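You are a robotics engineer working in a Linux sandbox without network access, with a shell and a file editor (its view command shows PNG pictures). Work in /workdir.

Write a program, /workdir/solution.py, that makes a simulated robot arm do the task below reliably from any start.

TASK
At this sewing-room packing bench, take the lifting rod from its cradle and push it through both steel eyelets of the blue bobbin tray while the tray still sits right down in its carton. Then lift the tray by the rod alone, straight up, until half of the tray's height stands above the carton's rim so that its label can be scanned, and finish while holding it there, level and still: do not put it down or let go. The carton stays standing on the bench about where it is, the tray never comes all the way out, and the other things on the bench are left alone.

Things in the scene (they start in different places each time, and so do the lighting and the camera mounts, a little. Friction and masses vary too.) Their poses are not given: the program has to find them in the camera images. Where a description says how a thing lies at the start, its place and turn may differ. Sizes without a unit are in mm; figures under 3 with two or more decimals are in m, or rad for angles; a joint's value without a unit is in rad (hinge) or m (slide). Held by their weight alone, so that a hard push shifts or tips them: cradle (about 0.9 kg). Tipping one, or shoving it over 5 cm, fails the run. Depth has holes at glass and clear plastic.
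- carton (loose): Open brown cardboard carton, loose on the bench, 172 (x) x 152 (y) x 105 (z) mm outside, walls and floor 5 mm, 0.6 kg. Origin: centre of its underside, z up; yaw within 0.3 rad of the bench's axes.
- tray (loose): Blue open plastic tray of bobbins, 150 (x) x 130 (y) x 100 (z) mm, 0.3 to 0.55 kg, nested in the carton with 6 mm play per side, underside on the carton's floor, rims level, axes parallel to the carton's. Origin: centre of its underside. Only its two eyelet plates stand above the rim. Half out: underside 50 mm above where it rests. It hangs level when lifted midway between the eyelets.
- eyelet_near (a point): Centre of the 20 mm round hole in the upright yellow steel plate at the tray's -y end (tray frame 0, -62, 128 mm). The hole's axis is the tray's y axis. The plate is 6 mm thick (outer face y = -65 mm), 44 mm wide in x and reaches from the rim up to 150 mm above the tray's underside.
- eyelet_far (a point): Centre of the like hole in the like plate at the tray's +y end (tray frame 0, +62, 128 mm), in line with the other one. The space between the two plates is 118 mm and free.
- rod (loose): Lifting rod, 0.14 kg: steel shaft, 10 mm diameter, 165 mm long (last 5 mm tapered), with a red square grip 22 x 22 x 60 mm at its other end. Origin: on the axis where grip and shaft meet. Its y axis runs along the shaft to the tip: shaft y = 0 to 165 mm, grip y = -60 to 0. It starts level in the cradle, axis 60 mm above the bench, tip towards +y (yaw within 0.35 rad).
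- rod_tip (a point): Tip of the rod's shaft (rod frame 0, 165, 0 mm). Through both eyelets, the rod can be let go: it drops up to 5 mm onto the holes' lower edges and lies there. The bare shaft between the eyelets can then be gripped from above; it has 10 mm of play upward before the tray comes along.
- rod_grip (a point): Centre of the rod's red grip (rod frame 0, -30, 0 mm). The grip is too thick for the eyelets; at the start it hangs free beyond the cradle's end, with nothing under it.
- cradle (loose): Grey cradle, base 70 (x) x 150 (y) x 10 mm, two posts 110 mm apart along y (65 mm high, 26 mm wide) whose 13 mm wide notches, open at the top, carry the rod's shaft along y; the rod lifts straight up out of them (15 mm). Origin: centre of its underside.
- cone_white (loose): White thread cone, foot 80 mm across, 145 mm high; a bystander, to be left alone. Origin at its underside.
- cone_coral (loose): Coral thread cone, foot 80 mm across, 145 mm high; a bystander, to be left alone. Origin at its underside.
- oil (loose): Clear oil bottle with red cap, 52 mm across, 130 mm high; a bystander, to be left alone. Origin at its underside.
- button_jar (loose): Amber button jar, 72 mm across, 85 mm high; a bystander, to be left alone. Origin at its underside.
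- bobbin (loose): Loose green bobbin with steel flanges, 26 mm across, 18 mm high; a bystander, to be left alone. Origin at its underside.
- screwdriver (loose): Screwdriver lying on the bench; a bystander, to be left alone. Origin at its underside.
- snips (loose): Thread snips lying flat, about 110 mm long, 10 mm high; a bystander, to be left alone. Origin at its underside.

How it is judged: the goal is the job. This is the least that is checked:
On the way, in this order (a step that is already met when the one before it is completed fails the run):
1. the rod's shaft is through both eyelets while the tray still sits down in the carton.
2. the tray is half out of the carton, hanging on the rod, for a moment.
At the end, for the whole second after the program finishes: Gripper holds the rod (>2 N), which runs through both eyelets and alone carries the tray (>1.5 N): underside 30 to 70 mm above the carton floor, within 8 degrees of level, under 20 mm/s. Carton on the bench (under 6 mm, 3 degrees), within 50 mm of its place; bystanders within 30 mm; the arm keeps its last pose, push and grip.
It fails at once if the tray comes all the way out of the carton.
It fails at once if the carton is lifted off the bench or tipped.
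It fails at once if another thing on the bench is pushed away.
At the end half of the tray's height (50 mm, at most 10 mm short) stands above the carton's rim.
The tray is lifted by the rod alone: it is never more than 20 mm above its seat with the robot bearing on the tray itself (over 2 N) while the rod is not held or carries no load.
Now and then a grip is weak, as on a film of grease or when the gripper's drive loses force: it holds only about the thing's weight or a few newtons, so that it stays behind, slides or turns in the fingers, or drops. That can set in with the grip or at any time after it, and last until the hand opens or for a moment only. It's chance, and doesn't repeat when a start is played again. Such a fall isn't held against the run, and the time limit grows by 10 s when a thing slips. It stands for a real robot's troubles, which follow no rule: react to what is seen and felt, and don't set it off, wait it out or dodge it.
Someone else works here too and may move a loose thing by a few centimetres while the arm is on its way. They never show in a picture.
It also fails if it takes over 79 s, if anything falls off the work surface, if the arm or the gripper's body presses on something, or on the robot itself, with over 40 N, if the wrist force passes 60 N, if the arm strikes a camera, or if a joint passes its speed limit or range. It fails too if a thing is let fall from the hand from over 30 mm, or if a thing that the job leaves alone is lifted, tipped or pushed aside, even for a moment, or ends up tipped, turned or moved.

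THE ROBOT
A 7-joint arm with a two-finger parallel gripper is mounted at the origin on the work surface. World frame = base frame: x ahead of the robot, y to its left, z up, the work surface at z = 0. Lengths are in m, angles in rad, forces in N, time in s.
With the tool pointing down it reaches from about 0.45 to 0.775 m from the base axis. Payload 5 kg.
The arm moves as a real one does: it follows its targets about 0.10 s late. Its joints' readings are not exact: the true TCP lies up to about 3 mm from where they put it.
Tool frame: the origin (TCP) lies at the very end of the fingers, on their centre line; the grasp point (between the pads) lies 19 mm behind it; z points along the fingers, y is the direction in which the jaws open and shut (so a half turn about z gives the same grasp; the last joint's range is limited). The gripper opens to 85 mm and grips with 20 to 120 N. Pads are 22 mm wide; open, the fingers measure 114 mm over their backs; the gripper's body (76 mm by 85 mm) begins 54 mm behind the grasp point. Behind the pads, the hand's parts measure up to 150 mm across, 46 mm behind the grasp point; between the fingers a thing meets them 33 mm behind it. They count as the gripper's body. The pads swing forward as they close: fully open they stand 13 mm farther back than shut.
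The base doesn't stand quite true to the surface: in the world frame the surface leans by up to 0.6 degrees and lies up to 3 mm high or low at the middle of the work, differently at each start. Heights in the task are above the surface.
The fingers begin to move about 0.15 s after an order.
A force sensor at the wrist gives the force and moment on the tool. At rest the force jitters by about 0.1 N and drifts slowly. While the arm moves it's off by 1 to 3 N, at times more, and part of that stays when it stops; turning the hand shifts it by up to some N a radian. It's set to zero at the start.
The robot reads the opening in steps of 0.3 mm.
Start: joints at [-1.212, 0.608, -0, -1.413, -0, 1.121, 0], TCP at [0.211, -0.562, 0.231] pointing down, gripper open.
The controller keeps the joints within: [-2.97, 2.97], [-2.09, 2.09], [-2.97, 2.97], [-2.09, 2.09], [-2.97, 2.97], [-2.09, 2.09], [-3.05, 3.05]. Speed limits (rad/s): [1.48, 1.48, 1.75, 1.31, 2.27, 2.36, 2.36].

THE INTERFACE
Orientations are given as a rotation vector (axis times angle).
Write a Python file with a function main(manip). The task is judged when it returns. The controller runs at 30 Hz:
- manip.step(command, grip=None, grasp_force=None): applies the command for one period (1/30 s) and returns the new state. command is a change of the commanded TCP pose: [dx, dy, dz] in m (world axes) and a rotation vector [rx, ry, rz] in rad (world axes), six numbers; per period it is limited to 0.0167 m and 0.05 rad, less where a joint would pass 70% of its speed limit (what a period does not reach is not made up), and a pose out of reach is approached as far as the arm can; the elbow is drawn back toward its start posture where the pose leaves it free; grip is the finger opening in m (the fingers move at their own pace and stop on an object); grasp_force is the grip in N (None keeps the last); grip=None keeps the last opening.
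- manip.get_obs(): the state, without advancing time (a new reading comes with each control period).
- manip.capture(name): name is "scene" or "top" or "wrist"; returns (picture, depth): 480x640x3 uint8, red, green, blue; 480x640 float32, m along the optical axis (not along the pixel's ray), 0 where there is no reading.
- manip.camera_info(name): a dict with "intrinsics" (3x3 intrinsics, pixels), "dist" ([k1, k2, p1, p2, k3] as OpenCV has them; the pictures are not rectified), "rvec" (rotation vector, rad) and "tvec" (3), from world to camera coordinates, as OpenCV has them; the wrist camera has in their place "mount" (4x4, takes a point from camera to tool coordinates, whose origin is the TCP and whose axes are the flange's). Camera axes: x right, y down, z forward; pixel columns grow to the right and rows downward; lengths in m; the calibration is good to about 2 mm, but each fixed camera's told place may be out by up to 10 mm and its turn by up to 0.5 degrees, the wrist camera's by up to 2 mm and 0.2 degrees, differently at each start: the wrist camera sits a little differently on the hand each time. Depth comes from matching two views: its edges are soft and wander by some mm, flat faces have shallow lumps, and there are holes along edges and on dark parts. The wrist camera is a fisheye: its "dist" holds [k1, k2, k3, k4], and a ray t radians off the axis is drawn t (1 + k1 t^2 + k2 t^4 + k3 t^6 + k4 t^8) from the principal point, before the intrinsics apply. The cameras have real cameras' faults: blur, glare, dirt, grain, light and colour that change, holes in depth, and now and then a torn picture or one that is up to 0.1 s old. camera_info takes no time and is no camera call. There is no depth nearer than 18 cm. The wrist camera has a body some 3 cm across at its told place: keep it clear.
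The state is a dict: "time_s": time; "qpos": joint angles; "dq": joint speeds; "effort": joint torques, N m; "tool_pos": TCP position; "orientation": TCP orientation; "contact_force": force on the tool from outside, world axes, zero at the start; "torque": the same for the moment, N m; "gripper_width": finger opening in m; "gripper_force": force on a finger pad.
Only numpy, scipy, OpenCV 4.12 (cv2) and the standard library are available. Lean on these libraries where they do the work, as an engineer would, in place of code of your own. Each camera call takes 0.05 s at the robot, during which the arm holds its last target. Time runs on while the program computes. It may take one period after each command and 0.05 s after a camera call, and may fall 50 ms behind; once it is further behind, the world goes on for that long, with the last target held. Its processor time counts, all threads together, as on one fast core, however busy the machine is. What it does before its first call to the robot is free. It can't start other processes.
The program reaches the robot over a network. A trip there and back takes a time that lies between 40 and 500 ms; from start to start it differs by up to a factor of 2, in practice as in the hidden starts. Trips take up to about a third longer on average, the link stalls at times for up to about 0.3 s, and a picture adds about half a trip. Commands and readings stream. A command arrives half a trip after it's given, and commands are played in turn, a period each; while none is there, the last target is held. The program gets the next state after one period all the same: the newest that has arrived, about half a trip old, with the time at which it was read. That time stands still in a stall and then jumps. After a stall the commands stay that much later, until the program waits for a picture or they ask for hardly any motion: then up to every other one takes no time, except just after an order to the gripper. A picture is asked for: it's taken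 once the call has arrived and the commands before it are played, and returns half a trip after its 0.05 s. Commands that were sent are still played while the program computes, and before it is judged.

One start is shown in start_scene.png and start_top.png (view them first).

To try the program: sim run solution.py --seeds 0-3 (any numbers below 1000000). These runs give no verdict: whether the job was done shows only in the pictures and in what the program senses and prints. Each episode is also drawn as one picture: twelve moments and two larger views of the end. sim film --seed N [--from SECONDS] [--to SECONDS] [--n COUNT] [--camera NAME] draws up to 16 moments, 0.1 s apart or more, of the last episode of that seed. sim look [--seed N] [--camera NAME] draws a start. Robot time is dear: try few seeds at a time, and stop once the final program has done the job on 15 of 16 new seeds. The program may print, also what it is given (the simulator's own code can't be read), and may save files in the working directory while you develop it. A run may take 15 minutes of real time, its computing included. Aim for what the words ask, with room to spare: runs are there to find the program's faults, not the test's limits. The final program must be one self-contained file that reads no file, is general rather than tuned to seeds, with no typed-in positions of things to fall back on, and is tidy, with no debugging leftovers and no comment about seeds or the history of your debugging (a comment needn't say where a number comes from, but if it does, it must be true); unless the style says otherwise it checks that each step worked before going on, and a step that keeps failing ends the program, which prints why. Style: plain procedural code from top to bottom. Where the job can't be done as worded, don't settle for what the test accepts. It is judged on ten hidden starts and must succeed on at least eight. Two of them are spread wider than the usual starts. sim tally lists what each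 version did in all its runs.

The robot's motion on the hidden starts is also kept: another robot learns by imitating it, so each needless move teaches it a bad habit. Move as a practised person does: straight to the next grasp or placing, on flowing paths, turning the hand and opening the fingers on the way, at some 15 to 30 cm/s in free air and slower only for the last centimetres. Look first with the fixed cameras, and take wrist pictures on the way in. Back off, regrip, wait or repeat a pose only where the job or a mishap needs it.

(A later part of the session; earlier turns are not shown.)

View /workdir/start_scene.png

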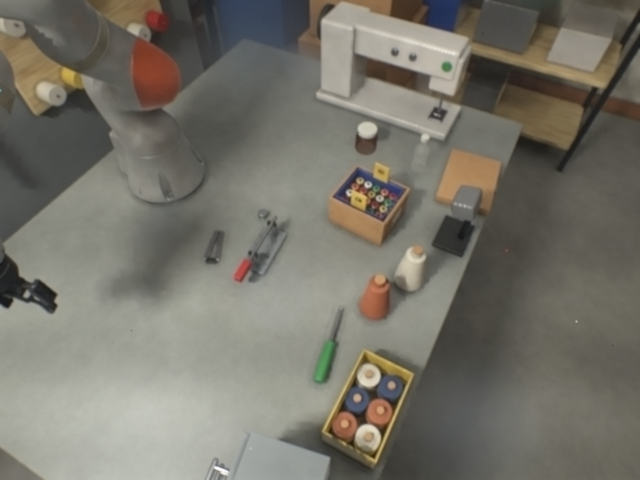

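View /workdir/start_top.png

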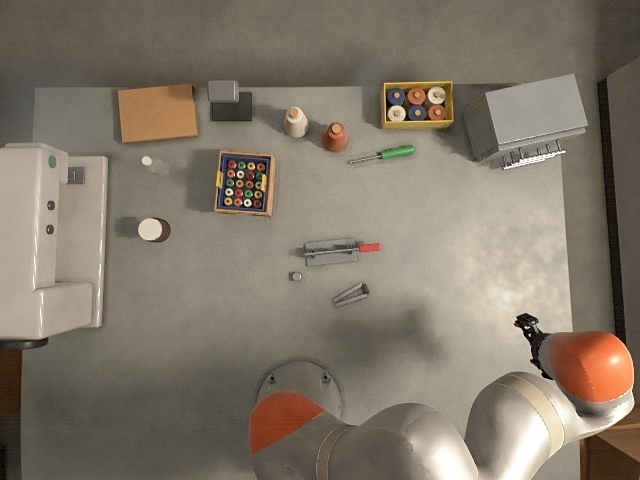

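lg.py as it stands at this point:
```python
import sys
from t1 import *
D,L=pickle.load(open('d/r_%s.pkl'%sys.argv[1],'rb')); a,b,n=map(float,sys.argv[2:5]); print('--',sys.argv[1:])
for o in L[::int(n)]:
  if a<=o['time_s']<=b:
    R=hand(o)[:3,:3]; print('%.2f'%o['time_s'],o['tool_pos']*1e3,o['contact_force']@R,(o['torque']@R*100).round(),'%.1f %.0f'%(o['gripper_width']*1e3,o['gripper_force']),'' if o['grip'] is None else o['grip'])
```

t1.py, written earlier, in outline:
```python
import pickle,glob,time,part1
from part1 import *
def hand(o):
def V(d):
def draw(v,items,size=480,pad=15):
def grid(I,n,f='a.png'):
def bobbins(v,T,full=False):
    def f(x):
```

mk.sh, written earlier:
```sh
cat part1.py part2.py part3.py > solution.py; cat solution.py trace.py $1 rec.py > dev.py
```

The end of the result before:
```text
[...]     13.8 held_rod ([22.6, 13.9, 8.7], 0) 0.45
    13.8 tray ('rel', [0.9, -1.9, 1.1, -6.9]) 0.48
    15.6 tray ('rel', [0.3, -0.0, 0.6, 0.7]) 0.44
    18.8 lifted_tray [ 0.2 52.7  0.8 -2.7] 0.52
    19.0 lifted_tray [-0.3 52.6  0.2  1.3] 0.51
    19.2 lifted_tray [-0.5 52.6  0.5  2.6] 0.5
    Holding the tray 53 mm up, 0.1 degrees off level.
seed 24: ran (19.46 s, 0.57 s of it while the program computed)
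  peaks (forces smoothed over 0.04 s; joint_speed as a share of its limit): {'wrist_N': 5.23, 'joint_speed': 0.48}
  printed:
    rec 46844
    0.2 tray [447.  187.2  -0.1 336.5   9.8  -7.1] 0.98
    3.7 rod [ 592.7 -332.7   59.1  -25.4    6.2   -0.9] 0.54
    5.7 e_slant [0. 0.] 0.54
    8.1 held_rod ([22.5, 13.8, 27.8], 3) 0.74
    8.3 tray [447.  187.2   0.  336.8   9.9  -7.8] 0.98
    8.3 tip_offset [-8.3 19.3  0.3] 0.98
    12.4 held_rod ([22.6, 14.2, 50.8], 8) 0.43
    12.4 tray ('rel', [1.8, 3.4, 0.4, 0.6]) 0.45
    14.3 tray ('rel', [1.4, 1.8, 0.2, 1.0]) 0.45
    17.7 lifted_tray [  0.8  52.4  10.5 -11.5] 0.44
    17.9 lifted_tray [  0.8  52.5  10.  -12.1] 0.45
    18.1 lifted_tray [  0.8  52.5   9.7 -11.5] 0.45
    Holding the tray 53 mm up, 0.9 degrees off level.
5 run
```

```bash
cd /workdir; cat > inj_touch.py <<'E'

def push_rod(job,resting,rise):
    for adv in .018,.142:
        c=rod_in_eyelet(job,adv); move(job,[(rod_in_eyelet(job,adv-.04),.08),(c,.03)]); hold(job,10); z=felt(job,count=7); out=[]
        for s in 1,-1:
            move(job,[(c@pose(z=s*.009),.005)],alarm=lambda:abs(felt(job,z)[3])>.05,blend=3); out.append(coords(inv(c)@hand_pose(job.states[-2]))[2]*1e3)
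            move(job,[(c,.02)],blend=5); hold(job,8)
        print('TOUCH',adv,np.round(out,1))
    raise GiveUp('test')
E
sh mk.sh inj_touch.py; sim run dev.py --seeds 24,25,26,27 | grep -E "seed .*:|TOUCH|held|The|rec"|grep -v drawn; python3 lg.py 46844 5 6.6 3; python3 -c "
from t1 import *
D,L=pickle.load(open('d/r_46844.pkl','rb'));I=[]
for i in 2,3:
  v=V(D[i]); r,s=fo(v,rod_outline,v.hand@pose(y=.022,z=.015),[X,Y,YAW],(12,8,4,3)); print(coords(inv(v.hand)@r)*1e3,s); I.append(draw(v,[(rod_outline,r)],900))
grid(I,2)"
```

View /workdir/a.png

```text
seed 24: ran (23.03 s, 0.23 s of it while the program computed)
    rec 46844
    7.9 held_rod ([22.5, 14.0, 20.7], 2) 0.71
    TOUCH 0.018 [ 6.1 -4.7]
    TOUCH 0.142 [ 5.6 -4.3]
seed 25: ran (22.77 s, 0.22 s of it while the program computed)
    rec 53422
    7.8 held_rod ([22.4, 14.7, -3.8], 1) 0.72
    TOUCH 0.018 [ 6.  -4.2]
    TOUCH 0.142 [ 5.3 -3.4]
seed 26: ran (19.58 s, 0.72 s of it while the program computed)
    rec 60061
    6.1 held_rod ([11.6, 16.4, 115.9], 23) 0.46
    8.9 held_rod ([23.0, 16.2, 71.5], 13) 0.54
    9.5 held_rod ([18.7, 16.2, 88.5], 16) 0.52
    The rod has shifted in the fingers.
    TOUCH 0.018 [0.5 0. ]
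    TOUCH 0.142 [ 0.4 -0. ]
seed 27: ran (23.58 s, 0.25 s of it while the program computed)
    rec 69104
    7.8 held_rod ([22.9, 15.0, -3.7], 1) 0.78
    TOUCH 0.018 [ 5.9 -4.2]
    TOUCH 0.142 [ 5.7 -3.9]
-- ['46844', '5', '6.6', '3']
5.00 [ 592.1 -354.5   44. ] [ 2.7 -1.   0.1] [-2. -1.  9.] 46.0 0 
5.09 [ 592.2 -354.6   43.9] [ 2.7 -0.9  0.1] [-2. -2.  7.] 45.4 0 
5.20 [ 592.2 -354.6   43.9] [ 2.6 -0.9  0.1] [-3. -1.  7.] 30.3 0 
5.29 [ 592.3 -354.6   44. ] [ 2.6 -0.7  2.8] [12. -6.  6.] 20.7 80 
5.61 [ 592.3 -354.5   44. ] [ 2.9 -0.1  2.4] [22. -9.  6.] 20.7 80 
5.70 [ 592.3 -354.6   44.1] [ 3.  -0.5  2.2] [16. -8.  8.] 20.7 80 
5.81 [ 592.2 -354.5   44.6] [ 3.6 -0.8 -2.1] [-11. -17.   5.] 20.7 79 
5.91 [ 592.1 -354.5   47.8] [ 3.6 -0.7 -2.8] [-15. -26.   1.] 20.7 79 
6.00 [ 592.  -354.6   54.9] [ 2.7 -1.  -2.7] [-12.  -2.   7.] 20.7 79 
6.10 [ 592.1 -354.7   67.1] [ 2.9 -1.  -1.9] [-13.  -1.   7.] 20.7 79 
6.21 [ 592.1 -354.8   82.9] [ 2.2 -1.7 -1.6] [-13.  -3.   9.] 20.7 79 
6.32 [ 591.8 -353.3   98.1] [ 2.6 -2.  -1. ] [-18.  -2.   6.] 20.7 79 
6.41 [ 590.7 -347.2  108.2] [ 3.2 -3.  -0.3] [-24.  -3.   8.] 20.7 79 
6.51 [ 588.  -332.4  114.5] [ 2.6 -2.5 -0.1] [-22.  -4.   8.] 20.7 79 
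[  5.1  26.   15.  105.9   0.    0. ] 0.07339449541284404
[  5.2  25.2  15.  105.6   0.    0. ] 0.08256880733944955
```

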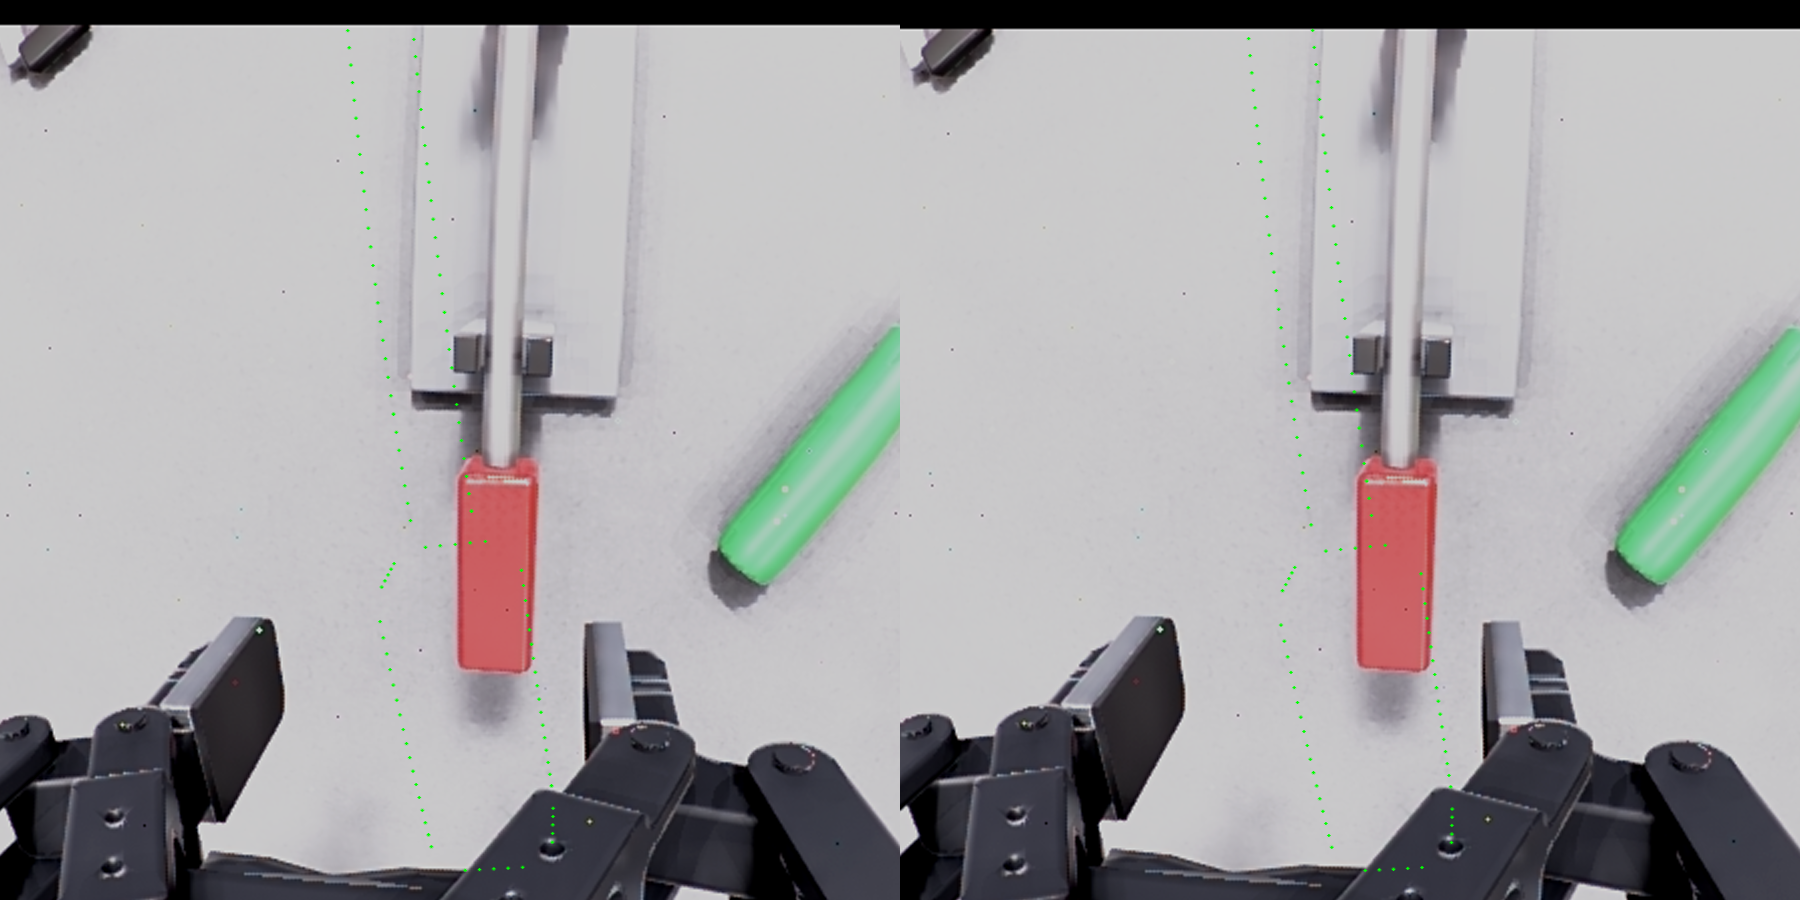

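```bash
cd /workdir; python3 -c "
from t1 import *
I=[]
for k in 46844,60061,69104:
 D,L=pickle.load(open('d/r_%d.pkl'%k,'rb'));print([(d['n'],round(d['o']['time_s'],2),round(float(abs(d['o']['dq']).max()),3)) for d in D])
 print((D[1]['o']['tool_pos']-D[2]['o']['tool_pos'])*1e3)
 if k==69104: break
 for d in [d for d in D if d['n']=='wrist' and d['o']['gripper_width']<.03][:3]:
  v=V(d); r,s=fo(v,rod_outline,v.hand@pose(y=.022,z=.015),[X,Y,YAW],(12,8,4,3)); print(coords(inv(v.hand)@r)*1e3,s); I.append(draw(v,[(rod_outline,r)],640))
grid(I,3)"
```

View /workdir/a.png

```text
[('top', 0.17, 0.001), ('wrist', 3.19, 0.058), ('wrist', 3.46, 0.042), ('wrist', 3.73, 0.039), ('wrist', 5.51, 0.018), ('wrist', 7.9, 0.015), ('top', 8.09, 0.001)]
[0. 0. 0.]
[ -1.4  22.4  15.  -10.6   0.    0. ] 0.5363636363636364
[-1.2 22.7 15.  -7.   0.   0. ] 0.6818181818181818
[('top', 0.18, 0.001), ('wrist', 3.19, 0.039), ('wrist', 3.53, 0.024), ('wrist', 3.88, 0.019), ('wrist', 5.82, 0.012), ('wrist', 6.08, 0.001), ('wrist', 8.94, 0.012), ('wrist', 9.48, 0.011), ('top', 9.91, 0.001)]
[ 0.  0. -0.]
[-0.3 23.  15.  22.7  0.   0. ] 0.5818181818181818
[-0.2 22.8 15.  22.6  0.   0. ] 0.6181818181818182
[-0.4 22.7 15.  15.2  0.   0. ] 0.6936936936936937
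[('top', 0.2, 0.001), ('wrist', 3.18, 0.04), ('wrist', 3.55, 0.025), ('wrist', 3.91, 0.02), ('wrist', 6.08, 0.01), ('wrist', 7.78, 0.006), ('top', 8.15, 0.001)]
[0. 0. 0.]
```

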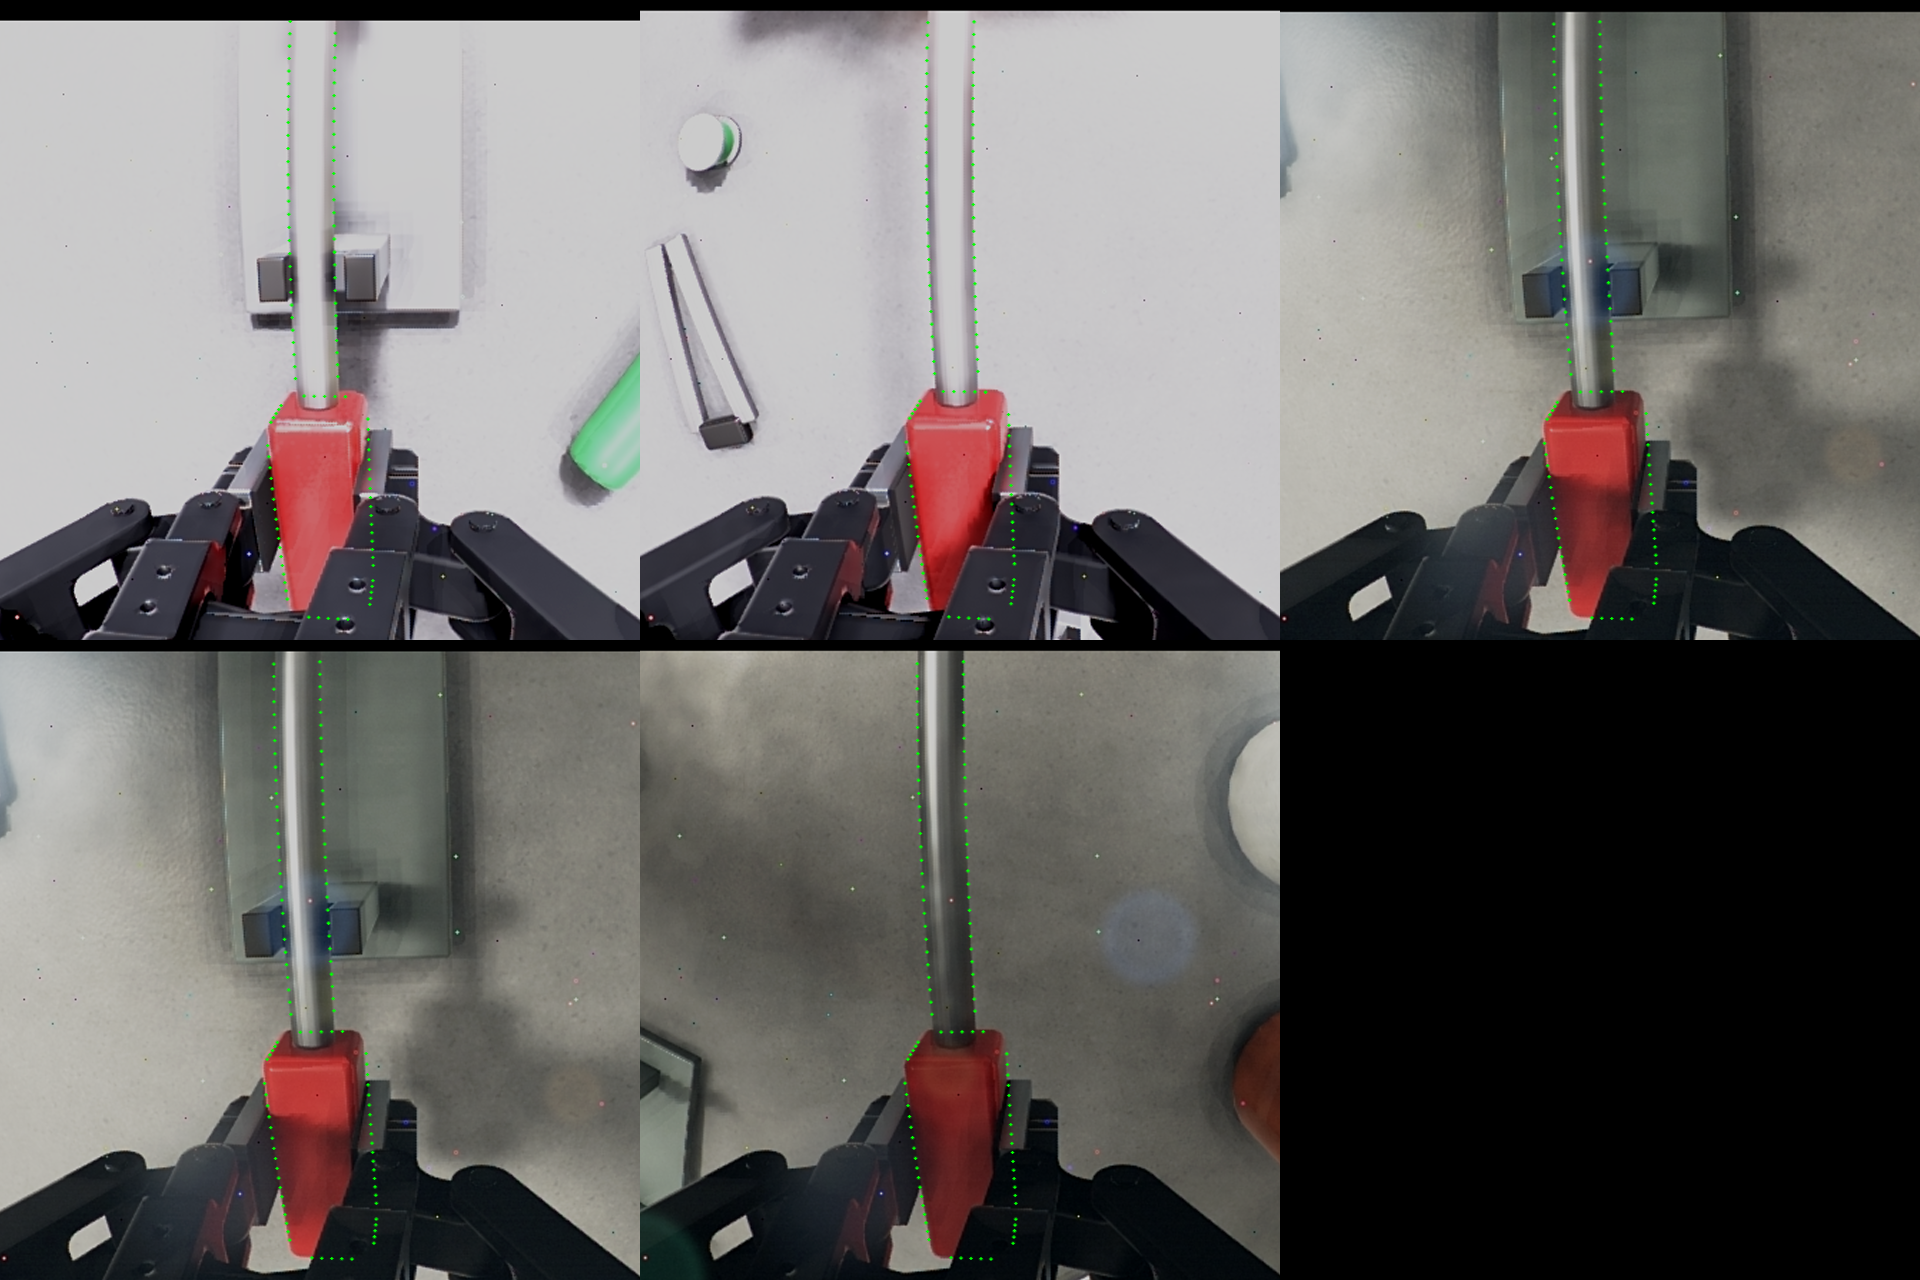

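```bash
cd /workdir; python3 lg.py 60061 5.1 7 3; python3 lg.py 60061 9.9 18 6; sim film --seed 26 --from 10.5 --to 17 --n 6 --camera wrist;  python3 -c "
from t1 import *
D,L=pickle.load(open('d/r_60061.pkl','rb'))
I=[]
for i in 1,2,3:
  v=V(D[i]); r=find_rod(v,spot_grip(v,0,pose(5))); print(coords(r)*1e3,S); I.append(draw(v,[(rod_outline,r)],640))
grid(I,3)
for f in sorted(glob.glob('d/r_*')):
 D,L=pickle.load(open(f,'rb')); o=[]
 for d in [d for d in D if d['n']=='wrist' and .015<d['o']['gripper_width']<.03][:4]:
  v=V(d); r,s=fo(v,rod_outline,v.hand@pose(y=.022,z=.0145),[X,Y,YAW],(12,8,4,3)); o.append(coords(inv(v.hand)@r)[[0,3]]*1e3)
 print(f,*o)
"
```

View /workdir/a.png

```text
-- ['60061', '5.1', '7', '3']
5.13 [ 467.5 -341.2   47.3] [-0.7  0.1 -0.8] [ 1. -0. -2.] 46.0 0 
5.24 [ 467.6 -341.2   46.5] [-0.5  0.1 -0.1] [ 1.  0. -2.] 46.0 0 
5.35 [ 467.7 -341.3   46.5] [-0.5  0.1 -0.2] [ 2. -0. -1.] 40.2 0 
5.45 [ 467.6 -341.2   46.5] [-0.5  0.2 -0.2] [ 1. -0. -1.] 25.3 0 
6.28 [ 467.7 -341.2   46.5] [-1.2  0.8  3.3] [28. 13. 10.] 20.4 80 
6.38 [ 467.7 -341.3   46.5] [-1.2  0.8  3.3] [28. 13.  9.] 20.4 80 
6.47 [ 467.6 -341.3   46.5] [-1.2  0.6  3. ] [24. 12.  7.] 20.4 80 
6.58 [ 467.6 -341.2   47.1] [-0.9  0.2 -1.8] [-5.  4.  4.] 20.4 80 
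6.68 [ 467.5 -341.2   50.3] [-0.8  0.2 -2.8] [-11.   1.   1.] 20.4 79 
6.78 [ 467.6 -341.1   57.5] [-0.5  0.3 -2.5] [-10.  -0.  -1.] 20.4 79 
6.88 [ 467.7 -341.1   69.6] [-0.9  0.5 -2.5] [-9. -0. -3.] 20.4 79 
6.97 [ 467.9 -341.    84.2] [-0.8 -0.1 -1.4] [-11.   1.  -3.] 20.4 79 
-- ['60061', '9.9', '18', '6']
10.00 [662.9 -70.  118.1] [-0.5  0.3 -1.3] [-11.   1.  -1.] 20.4 79 
10.19 [662.9 -70.1 118.1] [-0.5  0.  -1.3] [-12.  -0.  -1.] 20.4 79 
10.41 [665.  -67.5 118.2] [-1.1 -1.8 -1.5] [-15.   6.  -1.] 20.4 79 
10.62 [672.  -56.3 118.6] [ 0.1  1.  -1.4] [ 3. -5. -2.] 20.4 79 
10.82 [672.7 -49.6 118.7] [-0.4  0.2 -1.6] [ 2. -0. -3.] 20.4 79 
11.02 [670.9 -44.  118.7] [-0.6  0.5 -1.3] [ 3. -1. -2.] 20.4 79 
11.22 [668.9 -38.4 118.6] [-0.5  0.3 -1.6] [ 3. -2. -3.] 20.4 79 
11.42 [667.1 -32.8 118.6] [-0.7 -1.8 -1.9] [-34.  -1.  -2.] 20.4 79 
11.61 [665.3 -27.5 118.6] [-0.5 -3.5 -1.5] [-78.  -3.  -3.] 20.4 79 
11.82 [663.3 -21.6 118.5] [-0.2 -3.3 -1.3] [-74.  -2.  -4.] 20.4 79 
12.00 [661.9 -17.7 118.5] [-0.4 -3.2 -1.5] [-71.  -2.  -3.] 20.4 79 
12.22 [661.7 -16.9 118.5] [-0.4 -3.5 -1.6] [-74.  -3.  -2.] 20.4 79 
12.40 [661.7 -16.9 118.5] [-0.4 -3.5 -1.7] [-75.  -1.  -3.] 20.4 79 
12.61 [661.6 -16.9 118.8] [-0.4 -3.4 -1.9] [-79.  -2.  -3.] 20.4 79 
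12.82 [661.6 -16.8 119.8] [-0.4 -3.4 -2.5] [-95.  -3.  -3.] 20.4 79 
13.02 [661.7 -16.8 119.9] [-0.4 -3.3 -1.7] [-76.  -2.  -4.] 20.4 79 
13.21 [661.6 -16.9 118.5] [-0.4 -3.  -1. ] [-58.  -1.  -3.] 20.4 79 
13.41 [661.7 -16.9 118.5] [-0.4 -3.  -0.9] [-56.  -0.  -2.] 20.4 79 
13.61 [661.6 -16.9 118.5] [-0.4 -3.1 -0.9] [-56.  -1.  -2.] 20.4 79 
13.80 [661.7 -16.9 118.5] [-0.6 -3.  -1. ] [-55.  -1.  -1.] 20.4 79 
13.99 [661.6 -16.7 118.5] [-0.5 -4.3 -0.9] [-77.  -3.  -2.] 20.4 79 
14.19 [659.3 -10.1 118.4] [-0.3 -4.4 -1. ] [-78.  -2.  -2.] 20.4 79 
14.42 [653.8   6.6 118.3] [-0.6 -5.5 -0.4] [-95.   4.   5.] 20.4 80 
14.61 [648.9  21.1 118.2] [-0.5 -3.9 -0.9] [-74.  -0.   1.] 20.4 79 
14.82 [643.5  36.9 118.1] [-0.6 -3.9 -0.9] [-76.  -1.  -2.] 20.4 79 
15.00 [638.9  50.8 118. ] [-0.1 -3.9 -1. ] [-70.  -4.  -5.] 20.4 79 
15.21 [634.5  63.5 117.9] [-0.3 -3.4 -0.5] [-69.  -3.  -4.] 20.4 79 
15.41 [632.4  69.7 117.9] [-0.5 -4.3 -0.7] [-78.  -4.  -3.] 20.4 79 
15.62 [630.4  75.7 117.8] [-0.4 -4.3 -0.6] [-80.  -3.  -1.] 20.4 79 
15.81 [628.5  81.1 117.8] [-0.6 -4.5 -0.9] [-81.  -3.  -3.] 20.4 79 
16.01 [626.6  86.8 117.7] [-0.1 -4.2 -1.1] [-81.  -1.  -1.] 20.4 79 
16.20 [624.8  92.3 117.7] [-0.5 -4.4 -1. ] [-81.  -2.  -1.] 20.4 79 
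16.39 [623.   97.6 117.6] [-0.2 -4.  -0.9] [-78.  -1.   0.] 20.4 79 
16.62 [622.  100.5 117.6] [-0.6 -4.2 -0.7] [-80.  -1.  -1.] 20.4 79 
16.81 [622.  100.5 117.6] [-0.4 -4.1 -1. ] [-82.  -5.  -3.] 20.4 79 
17.02 [622.  100.5 117.7] [-0.4 -4.1 -1.2] [-81.  -4.  -2.] 20.4 79 
17.22 [621.9 100.6 118.5] [-0.4 -4.  -2.1] [-96.  -5.  -4.] 20.4 79 
17.42 [621.9 100.7 119.2] [-0.3 -3.6 -2.2] [-94.  -3.  -5.] 20.4 79 
17.62 [622.  100.5 117.8] [-0.1 -3.6 -1.3] [-69.  -8.  -7.] 20.4 79 
17.81 [622.  100.6 117.6] [-0.2 -3.6 -1.1] [-67.  -5.  -3.] 20.4 79 
picture: /workdir/pics/part_0_26.png
[ 469.7 -319.3   61.3  -90.3   -6.8    6.6] [np.float64(0.35)]
[ 468.3 -320.9   61.4  -64.7   -6.6    6.7] [np.float64(0.47)]
[ 469.7 -319.3   61.3  -90.    -6.6    6.5] [np.float64(0.33)]
d/r_37330.pkl [-1.1 -3.7] [-1.2 -5.4] [-1.  -1.4]
d/r_43888.pkl [0.4 3.2] [0.7 4.4] [0.7 4.9] [0.8 7.3]
d/r_44924.pkl [1.1 6.6] [1.1 3.7] [1.1 3.7] [1.1 4. ]
d/r_45376.pkl [0.5 3.8] [0.4 1.8] [0.7 3.6]
d/r_46844.pkl [-1.4 -9.5] [-1.3 -7.5]
d/r_53422.pkl [-1.2 -6.1] [-1.2 -8. ]
d/r_55022.pkl [0.2 3.6] [0.2 1.4] [0.3 5.4]
d/r_58619.pkl [-0.1 -0.1] [-0.  -0.9] [0.1 2. ]
d/r_60061.pkl [-0.4 21.9] [-0.4 21.8] [-0.5 14.5] [-0.5 14. ]
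d/r_62433.pkl [ 0.1 -0. ] [ 0.2 -0.3] [0.2 0.5]
d/r_64756.pkl [1.  8.7] [0.8 5. ] [1.  9.7]
d/r_69104.pkl [1. 9.] [1. 8.]
d/r_76808.pkl [0.3 3.7] [0.1 0.1] [0.1 0.2] [0.2 1.6]
d/r_78339.pkl [0.1 0.3] [ 0.1 -0.7] [0.4 2.8]
d/r_88070.pkl [0.4 1.6] [0.4 0.8] [0.6 5.3]
d/r_95096.pkl [-0.4 -0.9] [-0.4 -2. ] [-0.4  0. ]
```

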